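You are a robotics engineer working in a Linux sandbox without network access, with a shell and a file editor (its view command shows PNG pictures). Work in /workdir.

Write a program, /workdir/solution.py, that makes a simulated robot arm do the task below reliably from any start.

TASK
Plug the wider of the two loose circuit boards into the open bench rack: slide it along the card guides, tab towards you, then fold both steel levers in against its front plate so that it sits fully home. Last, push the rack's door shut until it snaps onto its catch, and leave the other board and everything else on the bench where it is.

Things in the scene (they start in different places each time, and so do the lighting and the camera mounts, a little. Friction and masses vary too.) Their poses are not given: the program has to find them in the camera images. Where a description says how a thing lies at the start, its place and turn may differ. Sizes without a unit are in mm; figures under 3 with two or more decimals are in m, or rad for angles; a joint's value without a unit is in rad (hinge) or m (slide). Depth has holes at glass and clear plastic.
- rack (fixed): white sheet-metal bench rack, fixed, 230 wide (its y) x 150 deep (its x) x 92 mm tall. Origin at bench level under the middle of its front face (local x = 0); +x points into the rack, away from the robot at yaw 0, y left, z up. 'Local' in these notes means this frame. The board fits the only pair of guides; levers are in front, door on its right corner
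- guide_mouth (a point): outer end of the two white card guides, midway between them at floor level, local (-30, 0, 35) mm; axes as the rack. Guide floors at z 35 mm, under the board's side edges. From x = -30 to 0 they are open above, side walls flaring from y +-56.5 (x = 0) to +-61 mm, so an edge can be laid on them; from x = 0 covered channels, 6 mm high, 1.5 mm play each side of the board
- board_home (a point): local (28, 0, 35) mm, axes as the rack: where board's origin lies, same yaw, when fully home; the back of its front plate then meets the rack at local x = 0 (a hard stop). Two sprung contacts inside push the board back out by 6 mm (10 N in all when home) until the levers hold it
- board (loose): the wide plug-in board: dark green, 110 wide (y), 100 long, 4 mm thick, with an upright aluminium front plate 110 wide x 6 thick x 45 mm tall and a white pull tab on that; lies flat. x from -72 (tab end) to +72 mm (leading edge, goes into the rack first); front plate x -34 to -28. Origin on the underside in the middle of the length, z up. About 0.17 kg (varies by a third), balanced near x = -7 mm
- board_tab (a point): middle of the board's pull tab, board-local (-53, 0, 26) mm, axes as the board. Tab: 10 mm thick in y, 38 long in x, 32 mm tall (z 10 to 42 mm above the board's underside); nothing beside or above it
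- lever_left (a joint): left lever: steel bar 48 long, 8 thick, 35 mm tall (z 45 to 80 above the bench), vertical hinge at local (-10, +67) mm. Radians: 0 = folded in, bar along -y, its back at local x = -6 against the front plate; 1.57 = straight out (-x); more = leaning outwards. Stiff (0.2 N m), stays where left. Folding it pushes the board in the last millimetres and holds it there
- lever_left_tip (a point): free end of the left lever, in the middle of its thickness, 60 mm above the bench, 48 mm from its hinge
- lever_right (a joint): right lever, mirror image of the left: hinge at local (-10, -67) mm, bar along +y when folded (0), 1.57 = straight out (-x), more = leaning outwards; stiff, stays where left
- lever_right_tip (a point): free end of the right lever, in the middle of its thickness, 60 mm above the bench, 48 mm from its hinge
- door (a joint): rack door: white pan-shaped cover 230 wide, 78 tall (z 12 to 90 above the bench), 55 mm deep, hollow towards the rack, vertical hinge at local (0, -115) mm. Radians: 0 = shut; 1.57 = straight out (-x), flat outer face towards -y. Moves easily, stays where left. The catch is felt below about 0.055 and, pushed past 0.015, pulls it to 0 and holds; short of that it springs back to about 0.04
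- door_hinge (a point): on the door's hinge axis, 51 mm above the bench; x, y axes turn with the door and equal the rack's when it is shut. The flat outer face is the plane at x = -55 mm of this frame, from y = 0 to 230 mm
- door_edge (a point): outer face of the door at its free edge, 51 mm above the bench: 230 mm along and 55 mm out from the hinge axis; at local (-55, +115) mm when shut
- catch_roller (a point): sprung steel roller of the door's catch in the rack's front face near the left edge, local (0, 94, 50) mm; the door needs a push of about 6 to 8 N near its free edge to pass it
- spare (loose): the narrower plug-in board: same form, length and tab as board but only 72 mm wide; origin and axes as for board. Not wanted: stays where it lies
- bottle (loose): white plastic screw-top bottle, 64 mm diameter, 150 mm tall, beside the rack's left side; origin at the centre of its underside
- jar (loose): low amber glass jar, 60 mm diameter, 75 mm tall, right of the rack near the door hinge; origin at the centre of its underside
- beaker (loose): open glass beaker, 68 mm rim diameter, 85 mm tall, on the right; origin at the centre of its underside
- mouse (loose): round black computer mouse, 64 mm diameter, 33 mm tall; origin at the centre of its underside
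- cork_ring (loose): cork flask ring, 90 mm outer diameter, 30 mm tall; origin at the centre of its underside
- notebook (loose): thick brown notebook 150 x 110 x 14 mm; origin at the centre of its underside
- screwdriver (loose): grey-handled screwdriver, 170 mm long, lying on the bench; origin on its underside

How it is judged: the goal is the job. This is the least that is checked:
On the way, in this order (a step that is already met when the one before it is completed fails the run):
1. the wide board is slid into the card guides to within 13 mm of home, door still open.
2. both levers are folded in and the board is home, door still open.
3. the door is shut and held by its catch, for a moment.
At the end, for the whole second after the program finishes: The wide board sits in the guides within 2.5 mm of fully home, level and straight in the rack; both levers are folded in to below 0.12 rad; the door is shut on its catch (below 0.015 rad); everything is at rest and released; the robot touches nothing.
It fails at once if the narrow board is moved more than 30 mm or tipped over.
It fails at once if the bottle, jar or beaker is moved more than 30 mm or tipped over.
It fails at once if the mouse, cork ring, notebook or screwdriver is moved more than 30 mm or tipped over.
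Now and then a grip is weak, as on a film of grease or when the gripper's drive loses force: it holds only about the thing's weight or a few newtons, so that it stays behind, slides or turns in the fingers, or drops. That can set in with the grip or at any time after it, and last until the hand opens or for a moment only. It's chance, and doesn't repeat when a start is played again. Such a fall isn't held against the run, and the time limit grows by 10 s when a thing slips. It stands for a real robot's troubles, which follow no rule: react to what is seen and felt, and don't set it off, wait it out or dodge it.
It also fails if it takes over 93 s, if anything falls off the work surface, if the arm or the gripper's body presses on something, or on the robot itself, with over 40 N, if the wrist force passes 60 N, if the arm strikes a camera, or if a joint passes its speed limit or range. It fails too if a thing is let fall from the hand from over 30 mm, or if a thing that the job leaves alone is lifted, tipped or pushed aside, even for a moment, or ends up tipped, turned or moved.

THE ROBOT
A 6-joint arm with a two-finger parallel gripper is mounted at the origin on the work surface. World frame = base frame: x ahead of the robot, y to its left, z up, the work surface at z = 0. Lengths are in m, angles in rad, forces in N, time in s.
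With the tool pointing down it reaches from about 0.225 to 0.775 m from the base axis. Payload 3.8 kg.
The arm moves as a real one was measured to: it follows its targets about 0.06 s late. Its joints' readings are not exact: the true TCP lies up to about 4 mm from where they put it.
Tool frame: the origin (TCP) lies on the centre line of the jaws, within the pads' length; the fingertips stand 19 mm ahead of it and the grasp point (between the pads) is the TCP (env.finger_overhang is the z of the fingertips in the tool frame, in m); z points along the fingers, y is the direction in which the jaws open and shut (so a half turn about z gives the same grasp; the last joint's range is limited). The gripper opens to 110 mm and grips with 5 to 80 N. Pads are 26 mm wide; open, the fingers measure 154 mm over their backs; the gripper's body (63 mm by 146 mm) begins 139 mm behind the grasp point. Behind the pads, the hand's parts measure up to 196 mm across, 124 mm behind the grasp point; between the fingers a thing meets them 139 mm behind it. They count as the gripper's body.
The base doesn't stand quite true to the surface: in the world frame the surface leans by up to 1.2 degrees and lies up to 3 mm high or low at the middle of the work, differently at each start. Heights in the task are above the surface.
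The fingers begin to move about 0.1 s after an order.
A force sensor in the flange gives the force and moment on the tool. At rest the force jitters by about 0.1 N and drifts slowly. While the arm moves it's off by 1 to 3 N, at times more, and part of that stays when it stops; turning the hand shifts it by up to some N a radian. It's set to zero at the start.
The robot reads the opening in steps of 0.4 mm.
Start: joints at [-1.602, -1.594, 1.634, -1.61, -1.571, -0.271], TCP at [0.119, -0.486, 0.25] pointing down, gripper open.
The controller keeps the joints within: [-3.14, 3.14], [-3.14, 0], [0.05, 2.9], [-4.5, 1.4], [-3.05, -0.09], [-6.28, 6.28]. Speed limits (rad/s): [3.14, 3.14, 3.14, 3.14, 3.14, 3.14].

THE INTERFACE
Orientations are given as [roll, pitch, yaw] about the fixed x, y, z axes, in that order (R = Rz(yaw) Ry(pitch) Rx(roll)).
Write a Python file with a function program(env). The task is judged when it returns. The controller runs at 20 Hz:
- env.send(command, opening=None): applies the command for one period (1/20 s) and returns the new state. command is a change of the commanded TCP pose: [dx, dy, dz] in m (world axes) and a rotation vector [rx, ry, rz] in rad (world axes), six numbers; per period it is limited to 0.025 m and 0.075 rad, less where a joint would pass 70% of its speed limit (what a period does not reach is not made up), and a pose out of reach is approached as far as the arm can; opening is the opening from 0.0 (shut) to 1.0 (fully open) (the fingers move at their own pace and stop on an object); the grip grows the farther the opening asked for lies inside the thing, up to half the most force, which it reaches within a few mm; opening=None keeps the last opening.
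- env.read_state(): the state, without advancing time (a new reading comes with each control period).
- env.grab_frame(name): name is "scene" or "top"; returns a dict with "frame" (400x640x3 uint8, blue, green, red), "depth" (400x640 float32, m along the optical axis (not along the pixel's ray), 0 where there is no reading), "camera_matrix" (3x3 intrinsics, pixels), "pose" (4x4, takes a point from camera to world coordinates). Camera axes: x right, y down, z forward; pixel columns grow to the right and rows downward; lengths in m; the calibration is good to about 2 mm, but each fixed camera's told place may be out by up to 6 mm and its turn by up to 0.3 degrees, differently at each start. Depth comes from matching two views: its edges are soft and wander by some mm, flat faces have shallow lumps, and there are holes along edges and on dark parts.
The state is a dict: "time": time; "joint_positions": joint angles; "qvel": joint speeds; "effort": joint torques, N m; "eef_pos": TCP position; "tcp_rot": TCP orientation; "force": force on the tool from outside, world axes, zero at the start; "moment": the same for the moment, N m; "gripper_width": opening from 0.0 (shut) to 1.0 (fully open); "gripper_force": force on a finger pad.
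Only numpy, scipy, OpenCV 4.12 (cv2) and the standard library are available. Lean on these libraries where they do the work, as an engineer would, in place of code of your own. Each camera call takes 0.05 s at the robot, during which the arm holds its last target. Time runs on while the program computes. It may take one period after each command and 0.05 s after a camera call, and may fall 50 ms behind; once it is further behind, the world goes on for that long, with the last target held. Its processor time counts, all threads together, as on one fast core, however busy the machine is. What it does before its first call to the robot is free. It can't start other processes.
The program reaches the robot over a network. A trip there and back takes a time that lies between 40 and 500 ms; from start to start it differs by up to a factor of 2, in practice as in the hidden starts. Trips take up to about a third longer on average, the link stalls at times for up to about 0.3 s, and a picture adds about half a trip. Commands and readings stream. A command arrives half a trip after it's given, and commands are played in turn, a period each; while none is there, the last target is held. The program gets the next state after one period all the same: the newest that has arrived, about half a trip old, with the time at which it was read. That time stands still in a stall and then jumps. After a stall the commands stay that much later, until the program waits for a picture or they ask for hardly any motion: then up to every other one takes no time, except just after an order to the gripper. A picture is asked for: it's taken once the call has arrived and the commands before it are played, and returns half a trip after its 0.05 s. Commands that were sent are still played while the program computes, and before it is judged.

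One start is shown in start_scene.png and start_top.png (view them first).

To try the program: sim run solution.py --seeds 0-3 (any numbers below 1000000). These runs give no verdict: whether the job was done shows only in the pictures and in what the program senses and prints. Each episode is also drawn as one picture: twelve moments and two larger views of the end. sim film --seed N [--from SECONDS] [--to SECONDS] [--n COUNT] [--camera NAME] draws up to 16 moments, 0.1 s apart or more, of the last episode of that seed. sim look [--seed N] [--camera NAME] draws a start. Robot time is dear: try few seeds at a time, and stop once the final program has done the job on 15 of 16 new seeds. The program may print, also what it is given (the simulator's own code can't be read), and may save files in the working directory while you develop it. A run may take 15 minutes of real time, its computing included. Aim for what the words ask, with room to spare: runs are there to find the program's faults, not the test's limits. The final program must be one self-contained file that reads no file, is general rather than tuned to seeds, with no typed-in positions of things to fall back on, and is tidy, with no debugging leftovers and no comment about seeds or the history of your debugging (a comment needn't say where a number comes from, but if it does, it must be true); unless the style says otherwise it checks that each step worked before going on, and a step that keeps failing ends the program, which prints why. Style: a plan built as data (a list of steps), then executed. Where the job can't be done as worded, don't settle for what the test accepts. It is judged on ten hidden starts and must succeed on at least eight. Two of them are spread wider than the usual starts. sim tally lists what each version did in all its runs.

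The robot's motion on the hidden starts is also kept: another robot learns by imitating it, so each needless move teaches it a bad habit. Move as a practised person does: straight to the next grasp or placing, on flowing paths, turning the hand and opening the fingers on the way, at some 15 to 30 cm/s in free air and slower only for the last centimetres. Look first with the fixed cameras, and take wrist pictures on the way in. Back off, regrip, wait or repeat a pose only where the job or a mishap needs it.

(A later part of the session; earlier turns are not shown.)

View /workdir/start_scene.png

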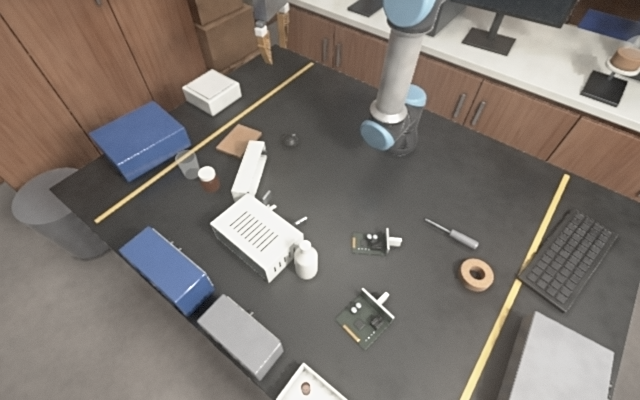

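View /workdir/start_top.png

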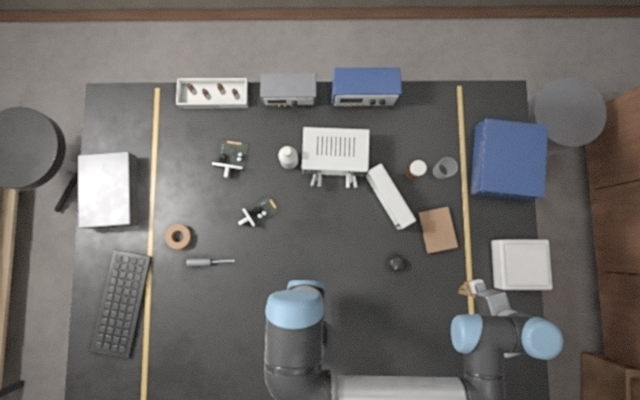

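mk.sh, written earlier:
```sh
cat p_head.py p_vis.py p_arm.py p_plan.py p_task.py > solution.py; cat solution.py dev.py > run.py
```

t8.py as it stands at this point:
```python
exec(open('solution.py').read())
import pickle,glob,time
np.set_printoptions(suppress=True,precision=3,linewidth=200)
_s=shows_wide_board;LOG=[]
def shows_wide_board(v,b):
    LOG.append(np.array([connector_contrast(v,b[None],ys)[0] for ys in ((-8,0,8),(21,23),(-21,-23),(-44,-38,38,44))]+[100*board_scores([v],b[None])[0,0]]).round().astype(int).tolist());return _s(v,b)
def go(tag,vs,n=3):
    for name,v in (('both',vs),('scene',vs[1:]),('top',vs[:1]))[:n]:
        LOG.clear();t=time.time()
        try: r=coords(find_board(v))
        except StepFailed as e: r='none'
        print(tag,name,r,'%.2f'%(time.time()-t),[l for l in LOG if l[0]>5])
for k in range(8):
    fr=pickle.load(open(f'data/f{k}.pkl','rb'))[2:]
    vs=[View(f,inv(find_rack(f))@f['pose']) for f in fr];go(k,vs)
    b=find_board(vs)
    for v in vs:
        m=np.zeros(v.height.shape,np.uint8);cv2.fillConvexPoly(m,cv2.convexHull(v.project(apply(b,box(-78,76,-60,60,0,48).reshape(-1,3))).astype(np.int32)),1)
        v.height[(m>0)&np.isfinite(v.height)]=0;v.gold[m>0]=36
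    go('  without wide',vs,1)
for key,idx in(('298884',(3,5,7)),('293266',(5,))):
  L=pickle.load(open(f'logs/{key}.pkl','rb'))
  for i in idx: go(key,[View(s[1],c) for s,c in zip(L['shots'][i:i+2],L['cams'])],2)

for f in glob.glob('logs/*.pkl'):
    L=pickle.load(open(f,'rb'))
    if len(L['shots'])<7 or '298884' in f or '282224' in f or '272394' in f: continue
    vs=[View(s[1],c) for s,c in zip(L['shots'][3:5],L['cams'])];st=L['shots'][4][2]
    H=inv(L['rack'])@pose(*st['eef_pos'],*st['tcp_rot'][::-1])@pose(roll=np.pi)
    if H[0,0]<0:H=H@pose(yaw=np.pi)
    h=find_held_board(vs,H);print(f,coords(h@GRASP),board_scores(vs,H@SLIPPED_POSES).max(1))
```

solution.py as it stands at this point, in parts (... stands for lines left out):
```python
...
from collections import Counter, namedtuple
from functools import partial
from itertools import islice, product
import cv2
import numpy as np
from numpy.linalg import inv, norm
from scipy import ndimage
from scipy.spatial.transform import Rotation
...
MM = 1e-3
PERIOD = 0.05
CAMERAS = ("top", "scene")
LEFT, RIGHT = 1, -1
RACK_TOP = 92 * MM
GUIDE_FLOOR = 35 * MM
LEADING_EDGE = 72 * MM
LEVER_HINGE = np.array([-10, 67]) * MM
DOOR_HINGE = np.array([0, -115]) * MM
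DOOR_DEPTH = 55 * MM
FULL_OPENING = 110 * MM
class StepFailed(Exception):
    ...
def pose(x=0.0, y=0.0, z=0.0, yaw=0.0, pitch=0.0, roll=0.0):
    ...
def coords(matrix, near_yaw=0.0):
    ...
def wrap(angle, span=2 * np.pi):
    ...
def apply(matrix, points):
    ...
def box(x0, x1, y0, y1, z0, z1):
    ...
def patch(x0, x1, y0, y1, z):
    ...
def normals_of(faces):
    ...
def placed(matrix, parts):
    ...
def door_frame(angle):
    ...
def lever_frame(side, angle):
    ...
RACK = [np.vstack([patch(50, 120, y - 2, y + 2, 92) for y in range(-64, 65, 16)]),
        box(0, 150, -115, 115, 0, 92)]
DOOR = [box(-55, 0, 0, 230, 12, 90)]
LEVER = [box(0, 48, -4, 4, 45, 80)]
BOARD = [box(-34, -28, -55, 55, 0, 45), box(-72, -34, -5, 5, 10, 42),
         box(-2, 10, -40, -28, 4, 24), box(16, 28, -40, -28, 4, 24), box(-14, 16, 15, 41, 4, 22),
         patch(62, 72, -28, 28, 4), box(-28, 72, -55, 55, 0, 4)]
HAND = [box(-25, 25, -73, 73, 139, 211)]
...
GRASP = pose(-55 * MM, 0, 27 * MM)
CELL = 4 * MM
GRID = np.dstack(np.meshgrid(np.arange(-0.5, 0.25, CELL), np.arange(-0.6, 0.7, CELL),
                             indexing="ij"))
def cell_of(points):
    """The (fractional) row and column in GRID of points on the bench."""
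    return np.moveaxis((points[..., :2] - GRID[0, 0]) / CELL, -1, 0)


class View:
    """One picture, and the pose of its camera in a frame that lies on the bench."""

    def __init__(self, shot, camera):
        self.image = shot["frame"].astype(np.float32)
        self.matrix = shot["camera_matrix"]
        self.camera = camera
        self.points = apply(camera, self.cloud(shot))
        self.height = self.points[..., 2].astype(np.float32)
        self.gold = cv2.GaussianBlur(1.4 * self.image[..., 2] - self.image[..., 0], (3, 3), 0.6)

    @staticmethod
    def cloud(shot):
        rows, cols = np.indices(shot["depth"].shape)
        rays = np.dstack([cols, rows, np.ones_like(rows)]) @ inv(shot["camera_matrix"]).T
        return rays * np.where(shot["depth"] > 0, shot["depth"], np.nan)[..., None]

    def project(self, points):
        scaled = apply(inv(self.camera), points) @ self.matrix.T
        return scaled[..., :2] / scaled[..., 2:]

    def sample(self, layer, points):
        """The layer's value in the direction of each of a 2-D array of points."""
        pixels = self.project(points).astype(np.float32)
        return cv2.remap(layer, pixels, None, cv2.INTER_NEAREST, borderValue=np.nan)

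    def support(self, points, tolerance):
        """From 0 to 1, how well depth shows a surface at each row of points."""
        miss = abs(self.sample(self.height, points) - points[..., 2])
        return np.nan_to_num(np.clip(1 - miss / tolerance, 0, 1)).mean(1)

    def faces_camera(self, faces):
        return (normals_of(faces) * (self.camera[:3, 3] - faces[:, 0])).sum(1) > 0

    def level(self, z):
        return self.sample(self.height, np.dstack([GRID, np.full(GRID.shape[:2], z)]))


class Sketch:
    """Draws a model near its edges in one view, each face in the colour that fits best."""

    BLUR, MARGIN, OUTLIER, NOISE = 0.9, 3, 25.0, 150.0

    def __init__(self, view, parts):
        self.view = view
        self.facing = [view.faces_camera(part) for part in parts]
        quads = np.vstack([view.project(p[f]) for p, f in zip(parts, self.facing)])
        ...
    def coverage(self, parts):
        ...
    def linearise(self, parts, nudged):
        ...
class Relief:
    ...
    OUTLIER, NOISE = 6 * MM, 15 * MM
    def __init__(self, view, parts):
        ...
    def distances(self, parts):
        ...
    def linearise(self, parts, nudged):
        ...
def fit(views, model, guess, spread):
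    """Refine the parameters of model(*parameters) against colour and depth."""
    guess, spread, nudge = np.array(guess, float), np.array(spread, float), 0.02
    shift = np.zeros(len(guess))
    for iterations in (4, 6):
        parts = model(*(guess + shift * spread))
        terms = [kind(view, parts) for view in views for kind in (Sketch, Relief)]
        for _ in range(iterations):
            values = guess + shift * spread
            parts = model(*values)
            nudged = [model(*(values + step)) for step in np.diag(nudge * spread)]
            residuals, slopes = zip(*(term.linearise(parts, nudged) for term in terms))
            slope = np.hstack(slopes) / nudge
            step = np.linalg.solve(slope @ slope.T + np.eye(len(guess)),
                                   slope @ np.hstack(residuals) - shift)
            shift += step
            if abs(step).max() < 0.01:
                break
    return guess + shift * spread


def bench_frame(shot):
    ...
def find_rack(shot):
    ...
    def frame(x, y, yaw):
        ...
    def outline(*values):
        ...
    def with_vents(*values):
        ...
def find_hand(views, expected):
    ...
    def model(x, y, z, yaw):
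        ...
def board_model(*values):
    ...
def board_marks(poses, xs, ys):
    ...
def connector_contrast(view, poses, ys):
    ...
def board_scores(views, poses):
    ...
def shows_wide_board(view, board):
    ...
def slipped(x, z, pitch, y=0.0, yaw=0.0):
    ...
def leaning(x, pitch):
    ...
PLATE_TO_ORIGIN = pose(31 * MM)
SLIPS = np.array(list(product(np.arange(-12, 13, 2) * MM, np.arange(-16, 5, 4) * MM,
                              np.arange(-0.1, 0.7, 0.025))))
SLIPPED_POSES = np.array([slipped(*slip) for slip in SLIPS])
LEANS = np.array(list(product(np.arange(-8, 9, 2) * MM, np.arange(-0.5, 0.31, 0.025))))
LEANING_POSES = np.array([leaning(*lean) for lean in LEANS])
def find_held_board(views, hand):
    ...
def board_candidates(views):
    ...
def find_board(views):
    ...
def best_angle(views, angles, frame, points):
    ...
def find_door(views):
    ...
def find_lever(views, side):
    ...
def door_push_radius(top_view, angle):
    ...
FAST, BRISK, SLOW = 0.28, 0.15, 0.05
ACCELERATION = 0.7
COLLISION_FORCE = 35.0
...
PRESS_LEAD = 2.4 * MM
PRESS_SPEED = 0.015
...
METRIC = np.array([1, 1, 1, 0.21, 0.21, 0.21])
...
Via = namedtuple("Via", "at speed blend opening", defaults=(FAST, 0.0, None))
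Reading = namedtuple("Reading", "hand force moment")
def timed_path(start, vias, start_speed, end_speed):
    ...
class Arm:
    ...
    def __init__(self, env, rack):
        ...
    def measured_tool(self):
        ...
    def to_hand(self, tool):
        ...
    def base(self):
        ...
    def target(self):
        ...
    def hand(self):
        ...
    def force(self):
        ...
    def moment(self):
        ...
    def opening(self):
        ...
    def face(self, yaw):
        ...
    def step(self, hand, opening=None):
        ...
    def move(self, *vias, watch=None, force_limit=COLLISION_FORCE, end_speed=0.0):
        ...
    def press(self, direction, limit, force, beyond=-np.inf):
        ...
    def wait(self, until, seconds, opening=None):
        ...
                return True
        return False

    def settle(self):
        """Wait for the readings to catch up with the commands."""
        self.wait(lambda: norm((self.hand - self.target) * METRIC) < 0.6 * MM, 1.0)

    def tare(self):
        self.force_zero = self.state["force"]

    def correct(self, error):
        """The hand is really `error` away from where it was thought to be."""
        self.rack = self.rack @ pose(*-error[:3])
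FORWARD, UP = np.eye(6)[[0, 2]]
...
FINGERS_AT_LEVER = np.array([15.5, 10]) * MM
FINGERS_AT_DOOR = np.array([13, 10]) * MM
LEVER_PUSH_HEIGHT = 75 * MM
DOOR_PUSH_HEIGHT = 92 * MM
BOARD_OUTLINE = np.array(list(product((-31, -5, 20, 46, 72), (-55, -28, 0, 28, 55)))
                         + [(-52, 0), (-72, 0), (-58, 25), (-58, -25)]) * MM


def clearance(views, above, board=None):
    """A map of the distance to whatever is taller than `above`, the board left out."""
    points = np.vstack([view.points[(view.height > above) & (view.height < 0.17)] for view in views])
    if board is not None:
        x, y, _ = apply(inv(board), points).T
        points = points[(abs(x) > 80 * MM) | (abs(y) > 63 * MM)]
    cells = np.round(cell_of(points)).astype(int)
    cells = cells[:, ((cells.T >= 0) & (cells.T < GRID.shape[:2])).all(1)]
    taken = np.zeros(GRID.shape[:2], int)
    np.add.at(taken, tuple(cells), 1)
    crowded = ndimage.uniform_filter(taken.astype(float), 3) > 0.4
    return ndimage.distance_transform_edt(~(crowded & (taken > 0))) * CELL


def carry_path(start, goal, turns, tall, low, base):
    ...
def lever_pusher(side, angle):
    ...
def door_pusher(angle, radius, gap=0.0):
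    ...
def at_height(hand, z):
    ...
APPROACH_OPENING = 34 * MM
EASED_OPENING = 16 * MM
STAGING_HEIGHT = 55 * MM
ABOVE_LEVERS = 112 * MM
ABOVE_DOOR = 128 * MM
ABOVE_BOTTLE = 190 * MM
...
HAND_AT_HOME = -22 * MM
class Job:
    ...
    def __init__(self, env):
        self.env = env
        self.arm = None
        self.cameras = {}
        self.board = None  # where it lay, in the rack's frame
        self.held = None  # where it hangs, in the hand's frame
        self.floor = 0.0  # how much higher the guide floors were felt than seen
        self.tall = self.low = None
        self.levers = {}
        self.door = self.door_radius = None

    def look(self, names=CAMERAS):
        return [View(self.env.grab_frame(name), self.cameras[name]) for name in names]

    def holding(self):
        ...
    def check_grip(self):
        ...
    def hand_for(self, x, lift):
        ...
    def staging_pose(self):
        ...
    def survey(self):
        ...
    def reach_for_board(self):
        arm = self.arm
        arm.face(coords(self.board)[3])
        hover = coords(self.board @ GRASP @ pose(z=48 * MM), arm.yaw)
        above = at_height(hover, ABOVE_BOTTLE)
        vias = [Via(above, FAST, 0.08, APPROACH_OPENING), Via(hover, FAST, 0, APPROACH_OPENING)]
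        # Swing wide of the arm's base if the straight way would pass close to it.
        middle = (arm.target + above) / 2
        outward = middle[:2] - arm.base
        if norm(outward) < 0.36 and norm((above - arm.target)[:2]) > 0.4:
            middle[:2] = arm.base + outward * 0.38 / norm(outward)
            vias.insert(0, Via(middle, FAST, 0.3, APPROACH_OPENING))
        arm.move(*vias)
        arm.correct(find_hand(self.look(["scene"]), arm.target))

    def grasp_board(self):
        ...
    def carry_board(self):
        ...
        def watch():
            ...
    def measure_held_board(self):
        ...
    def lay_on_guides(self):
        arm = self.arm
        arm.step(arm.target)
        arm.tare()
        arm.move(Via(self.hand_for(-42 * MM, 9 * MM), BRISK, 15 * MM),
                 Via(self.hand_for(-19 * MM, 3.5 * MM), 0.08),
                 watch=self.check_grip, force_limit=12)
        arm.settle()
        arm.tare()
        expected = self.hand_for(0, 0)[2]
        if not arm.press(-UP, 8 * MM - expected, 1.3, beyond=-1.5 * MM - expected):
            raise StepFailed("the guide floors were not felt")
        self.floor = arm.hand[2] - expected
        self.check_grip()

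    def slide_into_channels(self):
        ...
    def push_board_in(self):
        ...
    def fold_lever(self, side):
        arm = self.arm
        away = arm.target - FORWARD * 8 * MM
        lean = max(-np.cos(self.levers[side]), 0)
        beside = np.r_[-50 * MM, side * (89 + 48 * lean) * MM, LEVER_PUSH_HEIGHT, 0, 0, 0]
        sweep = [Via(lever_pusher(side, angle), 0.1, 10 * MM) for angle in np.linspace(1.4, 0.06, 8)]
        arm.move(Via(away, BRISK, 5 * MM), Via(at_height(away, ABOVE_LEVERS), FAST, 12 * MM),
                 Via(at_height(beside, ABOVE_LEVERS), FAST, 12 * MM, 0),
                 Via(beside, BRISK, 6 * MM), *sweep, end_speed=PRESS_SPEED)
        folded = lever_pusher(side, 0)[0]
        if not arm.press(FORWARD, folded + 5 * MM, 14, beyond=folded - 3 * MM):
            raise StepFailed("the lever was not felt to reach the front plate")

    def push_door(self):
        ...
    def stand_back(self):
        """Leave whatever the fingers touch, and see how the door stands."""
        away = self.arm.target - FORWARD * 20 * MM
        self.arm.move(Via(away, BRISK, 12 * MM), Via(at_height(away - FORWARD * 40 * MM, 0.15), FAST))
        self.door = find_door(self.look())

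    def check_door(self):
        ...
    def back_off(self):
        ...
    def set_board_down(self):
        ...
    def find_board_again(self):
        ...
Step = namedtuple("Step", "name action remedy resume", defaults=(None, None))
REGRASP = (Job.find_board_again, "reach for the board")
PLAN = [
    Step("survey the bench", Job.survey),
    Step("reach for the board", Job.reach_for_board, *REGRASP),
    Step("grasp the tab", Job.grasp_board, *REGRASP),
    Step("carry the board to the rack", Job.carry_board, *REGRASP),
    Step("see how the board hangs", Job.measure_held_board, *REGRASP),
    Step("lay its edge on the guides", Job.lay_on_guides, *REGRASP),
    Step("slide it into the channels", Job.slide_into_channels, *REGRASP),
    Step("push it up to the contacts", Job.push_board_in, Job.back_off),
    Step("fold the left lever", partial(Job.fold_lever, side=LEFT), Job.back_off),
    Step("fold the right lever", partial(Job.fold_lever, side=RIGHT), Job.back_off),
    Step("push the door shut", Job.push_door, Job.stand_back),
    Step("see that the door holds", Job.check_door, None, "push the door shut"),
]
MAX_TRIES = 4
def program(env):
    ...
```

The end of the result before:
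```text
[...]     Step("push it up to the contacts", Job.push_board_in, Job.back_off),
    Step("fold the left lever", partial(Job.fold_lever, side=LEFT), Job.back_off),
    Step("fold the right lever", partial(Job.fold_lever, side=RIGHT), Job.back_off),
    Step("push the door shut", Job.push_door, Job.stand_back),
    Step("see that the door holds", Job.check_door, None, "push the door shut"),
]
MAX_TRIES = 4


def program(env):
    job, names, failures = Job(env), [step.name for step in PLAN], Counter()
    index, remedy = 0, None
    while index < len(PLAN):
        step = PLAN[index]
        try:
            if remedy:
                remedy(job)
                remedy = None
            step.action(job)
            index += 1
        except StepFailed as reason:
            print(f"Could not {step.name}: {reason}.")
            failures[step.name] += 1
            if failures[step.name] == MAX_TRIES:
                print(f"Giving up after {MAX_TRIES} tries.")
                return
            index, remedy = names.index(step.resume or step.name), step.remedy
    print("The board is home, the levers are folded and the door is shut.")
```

```bash
cd /workdir; python3 - <<'E'
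def sub(f,*pairs):
    s=open(f).read()
    for a,b in pairs:
        assert a in s,a
        s=s.replace(a,b)
    open(f,'w').write(s)
sub('p_plan.py',("above, board=None)","above, board)"),
('''    points = np.vstack([view.points[(view.height > above) & (view.height < 0.17)] for view in views])
    if board is not None:
        x, y, _ = apply(inv(board), points).T
        points = points[(abs(x) > 80 * MM) | (abs(y) > 63 * MM)]
''','''    points = np.vstack([view.points[(view.height > above) & (view.height < 0.17)]
                        for view in views])
    x, y, _ = apply(inv(board), points).T
    points = points[(abs(x) > 80 * MM) | (abs(y) > 63 * MM)]
'''))
sub('p_task.py',("self.floor = arm.hand[2] - expected","self.floor = min(arm.hand[2] - expected, -1 * MM)"),
("# how much higher the guide floors were felt than seen","# the lift that keeps the board's edge lightly on the guide floors"),
("        return [View(self.env.grab_frame(name), self.cameras[name]) for name in names]\n","        shots = [self.env.grab_frame(name) for name in names]\n        self.arm.catch_up()\n        return [View(shot, self.cameras[name]) for name, shot in zip(names, shots)]\n"),
("        arm.move(*vias)\n        arm.correct(find_hand(self.look([\"scene\"]), arm.target))","        arm.move(*vias)\n        views = self.look([\"scene\"])\n        arm.correct(find_hand(views, arm.target))"),
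("        arm.step(arm.target)\n        arm.tare()","        arm.tare()"),
("[Via(lever_pusher(side, angle), 0.1, 10 * MM) for angle in np.linspace(1.4, 0.06, 8)]","[Via(lever_pusher(side, angle), 0.1, 10 * MM)\n                 for angle in np.linspace(1.4, 0.06, 8)]"),
("self.arm.move(Via(away, BRISK, 12 * MM), Via(at","self.arm.move(Via(away, BRISK, 12 * MM),\n                      Via(at"))
sub('p_arm.py',("    def tare(self):",'''    def catch_up(self):
        """At rest: go on from where the arm is, if the controller had to cut a move short."""
        self.state = self.env.read_state()
        if norm((self.hand - self.target) * METRIC) > 5 * MM:
            self.sent = self.measured_tool()

    def tare(self):'''))
sub('p_vis.py',('''        self.backdrop = (self.pixels - [[quads[..., 0].mean()], [quads[..., 1].mean()], [0]]) \\
            / [[30], [30], [1]]
''','''        # The backdrop's colour may vary linearly across the picture.
        self.backdrop = np.vstack([(self.pixels[:2].T - quads.mean((0, 1))).T / 30, self.pixels[2]])
'''),("    BLUR, MARGIN, OUTLIER, NOISE = 0.9, 3, 25.0, 150.0","    BLUR, MARGIN = 0.9, 3  # pixels\n    OUTLIER, NOISE = 25.0, 150.0  # grey levels"),
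('"""Refine the parameters of model(*parameters) against colour and depth."""','''"""Refine the parameters of model(*parameters) against colour and depth.

    Gauss-Newton with a prior of `spread` about `guess`; a spread of 0 fixes a parameter.
    """'''))
import pickle,glob,numpy as np
for f in glob.glob('logs/*.pkl'):
    L=pickle.load(open(f,'rb'));p0=L['shots'][0][2]['eef_pos']
    print([round(1e3*np.linalg.norm(p0+[r for r in L['rows'] if r['time']<s['time']][-1]['cum']-s['eef_pos']),1) for n,_,s in L['shots'][2:]])
E
sh mk.sh; awk 'length>100' solution.py; sim run solution.py --seeds 100-107
```

```text
[np.float64(0.3), np.float64(0.3), np.float64(0.2), np.float64(0.2), np.float64(0.0), np.float64(0.2), np.float64(0.3), np.float64(0.2), np.float64(0.2), np.float64(0.0)]
[np.float64(0.3), np.float64(0.3), np.float64(0.2), np.float64(0.2), np.float64(0.0), np.float64(0.3), np.float64(0.3), np.float64(0.2), np.float64(0.2), np.float64(0.0)]
[np.float64(0.3), np.float64(0.3), np.float64(0.2), np.float64(0.2), np.float64(0.0)]
[np.float64(0.3), np.float64(0.2), np.float64(0.0), np.float64(0.2), np.float64(0.3), np.float64(0.2), np.float64(0.2), np.float64(0.0)]
[np.float64(0.2), np.float64(0.3), np.float64(0.2), np.float64(0.2), np.float64(0.0)]
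[np.float64(0.4), np.float64(0.3), np.float64(0.2), np.float64(0.2), np.float64(0.0)]
[np.float64(0.3), np.float64(0.3), np.float64(0.0), np.float64(0.3), np.float64(0.2), np.float64(0.2), np.float64(0.3), np.float64(0.0)]
[np.float64(0.3), np.float64(0.2), np.float64(0.0), np.float64(0.2), np.float64(0.3), np.float64(0.2), np.float64(0.3), np.float64(0.0)]
seed 100: ran (26.12 s, 0.56 s of it while the program computed)
  peaks (forces smoothed over 0.04 s; joint_speed as a share of its limit): {'wrist_N': 20.2, 'joint_speed': 0.24}
  printed:
    The board is home, the levers are folded and the door is shut.
seed 101: ran (27.35 s, 0.52 s of it while the program computed)
  peaks (forces smoothed over 0.04 s; joint_speed as a share of its limit): {'wrist_N': 19.64, 'joint_speed': 0.46}
  printed:
    The board is home, the levers are folded and the door is shut.
seed 102: ran (26.33 s, 0.53 s of it while the program computed)
  peaks (forces smoothed over 0.04 s; joint_speed as a share of its limit): {'wrist_N': 19.99, 'joint_speed': 0.27}
  printed:
    The board is home, the levers are folded and the door is shut.
seed 103: ran (24.72 s, 0.48 s of it while the program computed)
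  peaks (forces smoothed over 0.04 s; joint_speed as a share of its limit): {'wrist_N': 21.81, 'joint_speed': 0.28}
  printed:
    The board is home, the levers are folded and the door is shut.
seed 104: ran (26.78 s, 0.49 s of it while the program computed)
  peaks (forces smoothed over 0.04 s; joint_speed as a share of its limit): {'wrist_N': 20.81, 'joint_speed': 0.39}
  printed:
    The board is home, the levers are folded and the door is shut.
seed 105: ran (29.27 s, 0.63 s of it while the program computed)
  peaks (forces smoothed over 0.04 s; joint_speed as a share of its limit): {'wrist_N': 18.55, 'joint_speed': 0.3}
  printed:
    The board is home, the levers are folded and the door is shut.
seed 106: ran (25.4 s, 0.56 s of it while the program computed)
  peaks (forces smoothed over 0.04 s; joint_speed as a share of its limit): {'wrist_N': 21.16, 'joint_speed': 0.33}
  printed:
    The board is home, the levers are folded and the door is shut.
seed 107: ran (27.44 s, 0.48 s of it while the program computed)
  peaks (forces smoothed over 0.04 s; joint_speed as a share of its limit): {'wrist_N': 21.25, 'joint_speed': 0.44}
  printed:
    The board is home, the levers are folded and the door is shut.
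seed 100 drawn, picture: /workdir/pics/film_41_100.png
seed 101 drawn, picture: /workdir/pics/film_41_101.png
seed 102 drawn, picture: /workdir/pics/film_41_102.png
seed 103 drawn, picture: /workdir/pics/film_41_103.png
seed 104 drawn, picture: /workdir/pics/film_41_104.png
seed 105 drawn, picture: /workdir/pics/film_41_105.png
seed 106 drawn, picture: /workdir/pics/film_41_106.png
seed 107 drawn, picture: /workdir/pics/film_41_107.png
8 run
```

```bash
cd /workdir; sim run solution.py --seeds 108-115 | grep -v drawn; sim tally | tail -2; python3 - <<'E'
import glob,cv2,numpy as np
ims=[]
for s in range(100,116):
    im=cv2.imread(sorted(glob.glob(f'pics/film_*_{s}.png'))[-1])
    t=cv2.resize(im[675+110:675+340,600+130:600+470],None,fx=1.4,fy=1.4,interpolation=2);cv2.putText(t,str(s),(5,25),0,.8,(0,255,255),2);ims.append(t)
cv2.imwrite('a.png',np.vstack([np.hstack(ims[i:i+4]) for i in range(0,16,4)]))
E
sim film --seed 105 --from 9 --to 24 --n 16 --camera top
```

View /workdir/a.png

```text
seed 108: ran (29.1 s, 0.72 s of it while the program computed)
  peaks (forces smoothed over 0.04 s; joint_speed as a share of its limit): {'wrist_N': 19.1, 'joint_speed': 0.47}
  printed:
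    The board is home, the levers are folded and the door is shut.
seed 109: ran (34.62 s, 0.77 s of it while the program computed)
  peaks (forces smoothed over 0.04 s; joint_speed as a share of its limit): {'wrist_N': 17.37, 'joint_speed': 0.27}
  printed:
    Could not carry the board to the rack: the board slips in the jaws.
    The board is home, the levers are folded and the door is shut.
seed 110: ran (26.19 s, 0.51 s of it while the program computed)
  peaks (forces smoothed over 0.04 s; joint_speed as a share of its limit): {'wrist_N': 22.64, 'joint_speed': 0.3}
  printed:
    The board is home, the levers are folded and the door is shut.
seed 111: ran (27.23 s, 0.57 s of it while the program computed)
  peaks (forces smoothed over 0.04 s; joint_speed as a share of its limit): {'wrist_N': 30.3, 'joint_speed': 0.24}
  printed:
    The board is home, the levers are folded and the door is shut.
seed 112: ran (26.64 s, 0.53 s of it while the program computed)
  peaks (forces smoothed over 0.04 s; joint_speed as a share of its limit): {'wrist_N': 19.83, 'joint_speed': 0.43}
  printed:
    The board is home, the levers are folded and the door is shut.
seed 113: ran (49.7 s, 1.18 s of it while the program computed)
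  peaks (forces smoothed over 0.04 s; joint_speed as a share of its limit): {'wrist_N': 25.83, 'joint_speed': 0.27}
  printed:
    Could not carry the board to the rack: the board slips in the jaws.
    Could not slide it into the channels: it ran into something.
    Could not carry the board to the rack: the board slips in the jaws.
    The board is home, the levers are folded and the door is shut.
seed 114: ran (26.88 s, 0.53 s of it while the program computed)
  peaks (forces smoothed over 0.04 s; joint_speed as a share of its limit): {'wrist_N': 20.06, 'joint_speed': 0.46}
  printed:
    The board is home, the levers are folded and the door is shut.
seed 115: ran (26.82 s, 0.52 s of it while the program computed)
  peaks (forces smoothed over 0.04 s; joint_speed as a share of its limit): {'wrist_N': 21.03, 'joint_speed': 0.48}
  printed:
    The board is home, the levers are folded and the door is shut.
8 run
version 11, runf.py: 2 runs, on seeds 0-1; peak wrist force 22 N, highest fall 47 mm, largest shift of a thing to be left alone 1 mm
version 12, solution.py as it stands: 16 runs, on seeds 100-115; peak wrist force 30 N, highest fall 0 mm, largest shift of a thing to be left alone 0 mm
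picture: /workdir/pics/part_1_105.png
```

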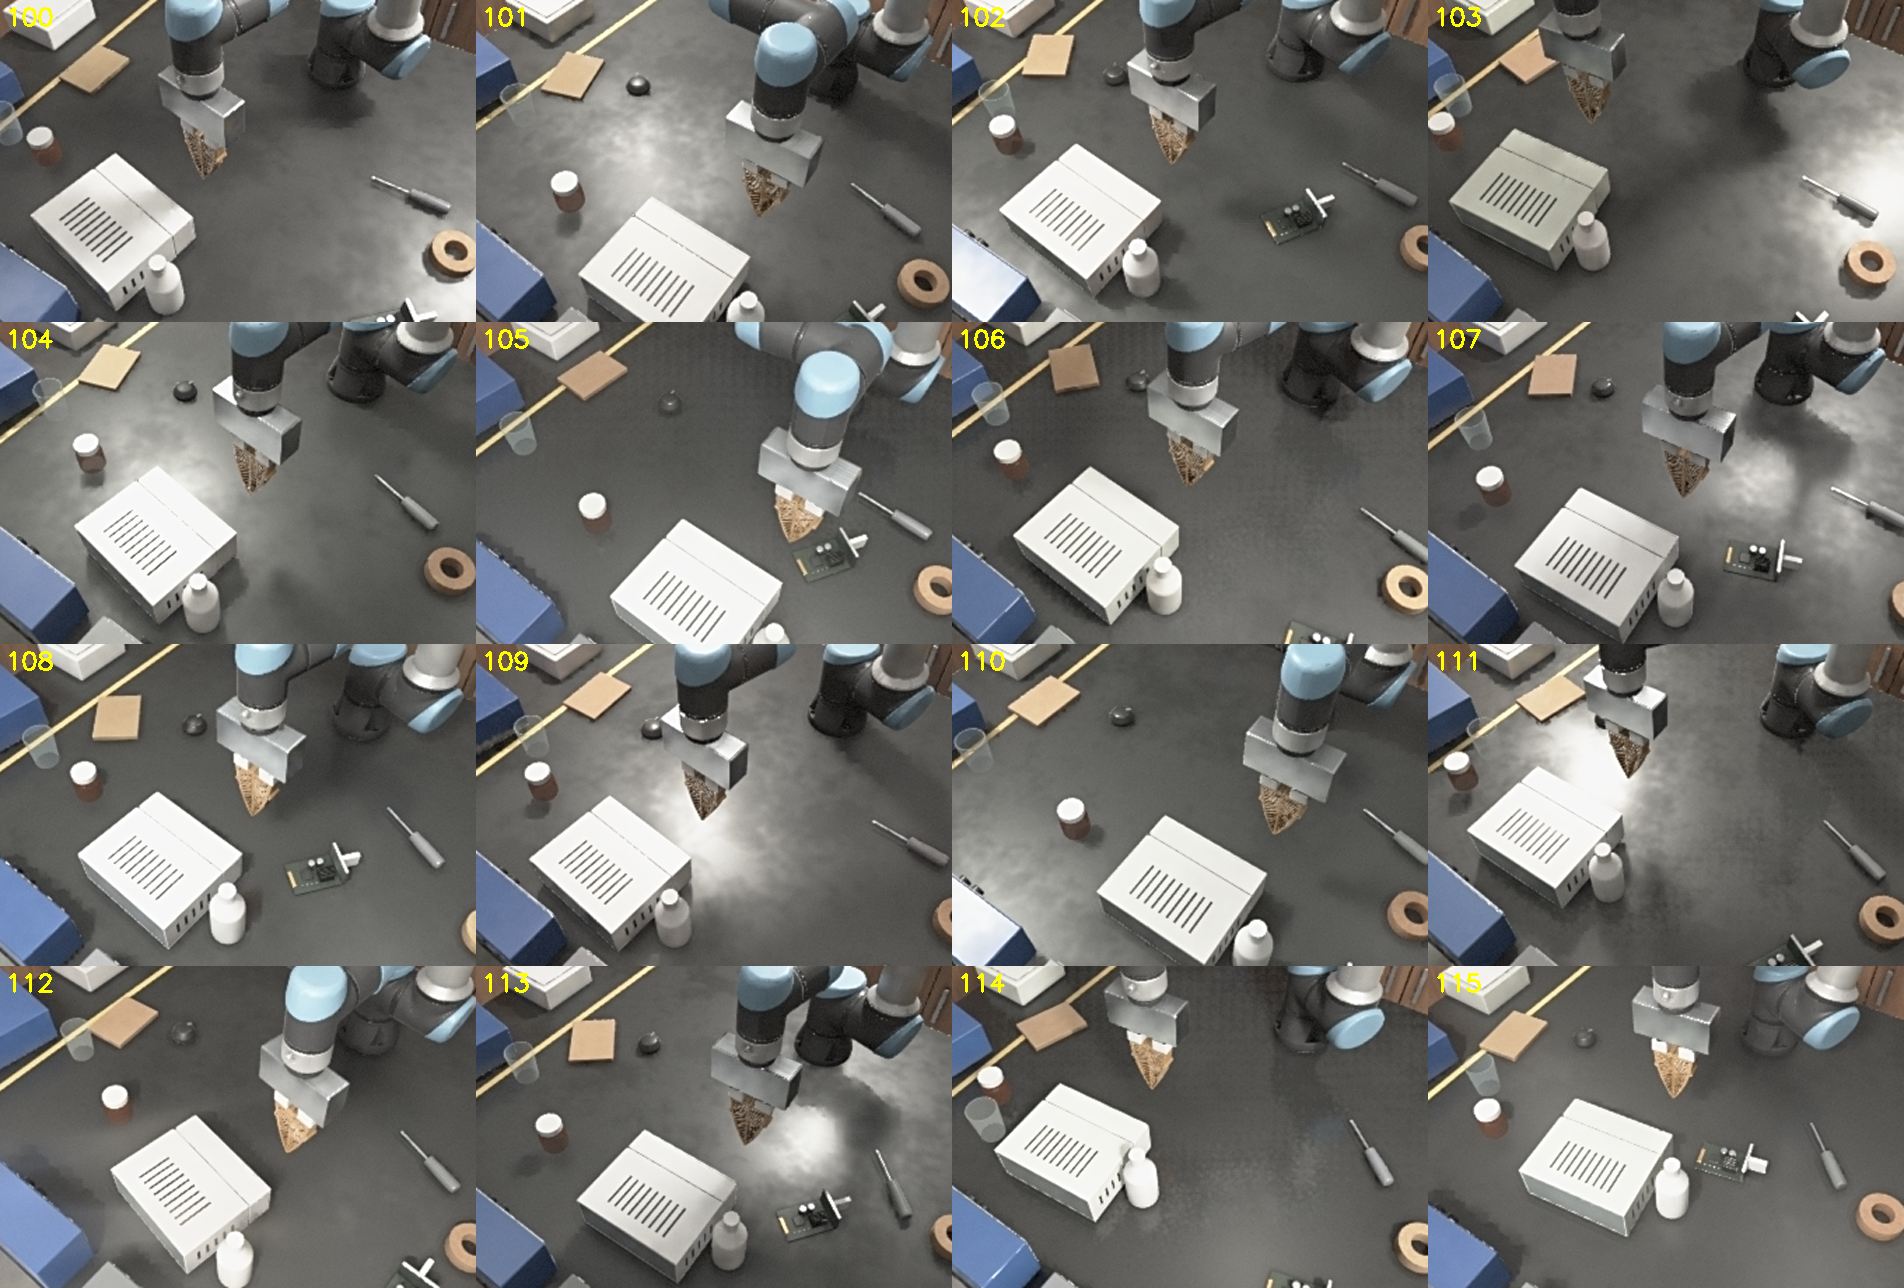

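```bash
cd /workdir; sim run run.py --seeds 113 | grep -v drawn;  sim run run.py --seeds 109| grep -v drawn; sim run run.py --seeds 111 | grep -v drawn
```

View /workdir/pics/part_1_105.png

```text
seed 113: ran (25.62 s, 0.59 s of it while the program computed)
  peaks (forces smoothed over 0.04 s; joint_speed as a share of its limit): {'wrist_N': 20.41, 'joint_speed': 0.25}
  printed:
      0.62 find_board [ 0.074   0.2886  0.     -0.0419  0.      0.    ]
      0.69 find_door 1.9244
      0.69 door_push_radius 0.20500000000000002
      5.01 find_hand [-0.0011  0.0032  0.0029  0.0126]
      9.08 find_hand [ 0.001  -0.0015 -0.0005  0.014 ]
      9.22 find_held_board [0.0007 0.0022 0.0001 0.0105 0.007  0.    ]
      10.57 press True at -60.9 limit -55.2 [-0.7  0.1  1.9]
      13.17 press True at -27.8 limit -18.0 [-6.5 -1.   4. ]
      15.82 press True at -30.4 limit -24.5 [-17.3   0.3   8.4]
      18.47 press True at -30.5 limit -24.5 [-15.8  -0.9   7.6]
      23.17 press True at -69.8 limit -64.0 [-13.7  -0.6   7.9]
      24.24 find_door 0.0062
    The board is home, the levers are folded and the door is shut.
    log 292841
1 run
seed 109: ran (29.15 s, 0.6 s of it while the program computed)
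  peaks (forces smoothed over 0.04 s; joint_speed as a share of its limit): {'wrist_N': 21.16, 'joint_speed': 0.27}
  printed:
      0.74 find_board [-0.1046  0.3469  0.      2.6435  0.      0.    ]
      0.81 find_door 1.8999
      0.81 door_push_radius 0.20500000000000002
      4.95 find_hand [-0.0015  0.0005  0.0016 -0.0013]
      9.78 find_hand [ 0.003  -0.0005  0.0009  0.0216]
      9.92 find_held_board [ 0.0006  0.0024 -0.0012  0.0109  0.0012  0.    ]
      11.47 press True at -62.2 limit -56.5 [-0.5 -0.3  2.3]
      14.52 press True at -23.8 limit -18.0 [-5.9 -1.2  3.9]
      17.92 press True at -26.6 limit -24.5 [-15.   -3.7   5.3]
      21.27 press True at -26.6 limit -24.5 [-15.5   2.1   7.1]
      26.52 press True at -66.0 limit -64.0 [-13.2  -0.4   7.9]
      27.73 find_door -0.0023
    The board is home, the levers are folded and the door is shut.
    log 279765
1 run
seed 111: ran (26.44 s, 0.54 s of it while the program computed)
  peaks (forces smoothed over 0.04 s; joint_speed as a share of its limit): {'wrist_N': 27.13, 'joint_speed': 0.24}
  printed:
      0.73 find_board [-0.0437  0.3773  0.      1.8368  0.      0.    ]
      0.79 find_door 2.083
      0.79 door_push_radius 0.20500000000000002
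      4.52 find_hand [-0.001  -0.0027 -0.0007  0.0043]
      8.96 find_hand [-0.0012 -0.0008  0.0002  0.0186]
      9.04 find_held_board [-0.0007  0.002  -0.0004  0.0019  0.0003 -0.    ]
      10.48 press True at -62.9 limit -55.6 [-0.8  0.1  1.5]
      13.09 press True at -28.2 limit -18.0 [-3.5 -0.1  3.1]
      15.89 press True at -30.7 limit -24.5 [-17.6   2.    8. ]
      18.74 press True at -30.7 limit -24.5 [-16.1   0.1   8.1]
      23.89 press True at -69.9 limit -64.0 [-23.2   1.   13. ]
      25.08 find_door 0.0054
    The board is home, the levers are folded and the door is shut.
    log 317252
1 run
```

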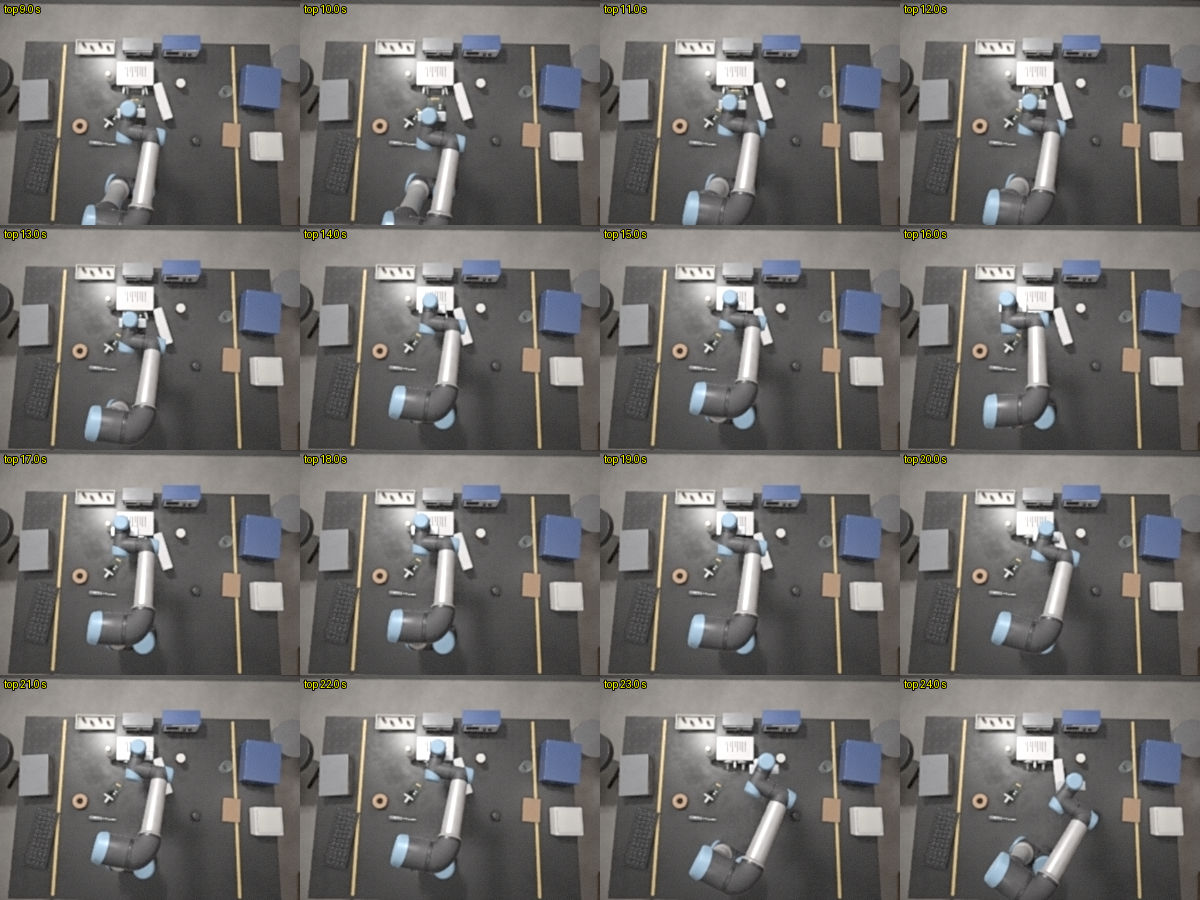

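```bash
cd /workdir; python3 - <<'E'
import pickle,glob,numpy as np
from scipy.spatial.transform import Rotation as Ro
for k in ('292841','279765','317252','286192','332689','259591'):
    r=pickle.load(open(f'logs/{k}.pkl','rb'))['rows'];i=next(i for i,x in enumerate(r) if x['gripper_force']>20)
    m=np.array([x['moment']@Ro.from_euler('xyz',x['tcp_rot']).as_matrix()[:,1] for x in r]);z0=r[i]['eef_pos'][2]
    w=[j for j in range(i,i+20) if .005<r[j]['eef_pos'][2]-z0<.032];print(k,round(abs(np.median(m[w])-np.median(m[i-11:i-2])),3),len(w))
E
grep -nE "DBG|seed|open\(|pickle|print\(" solution.py; wc -l solution.py; sim tally | tail -3
```

```text
292841 0.057 4
279765 0.131 4
317252 0.075 4
286192 0.096 3
332689 0.129 4
259591 0.109 4
923:            print(f"Could not {step.name}: {reason}.")
926:                print(f"Giving up after {MAX_TRIES} tries.")
929:    print("The board is home, the levers are folded and the door is shut.")
929 solution.py
version 11, runf.py: 2 runs, on seeds 0-1; peak wrist force 22 N, highest fall 47 mm, largest shift of a thing to be left alone 1 mm
version 12, solution.py as it stands: 16 runs, on seeds 100-115; peak wrist force 30 N, highest fall 0 mm, largest shift of a thing to be left alone 0 mm
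version 13, run.py: 3 runs, on seeds 109,111,113; peak wrist force 27 N, highest fall 0 mm, largest shift of a thing to be left alone 0 mm
```

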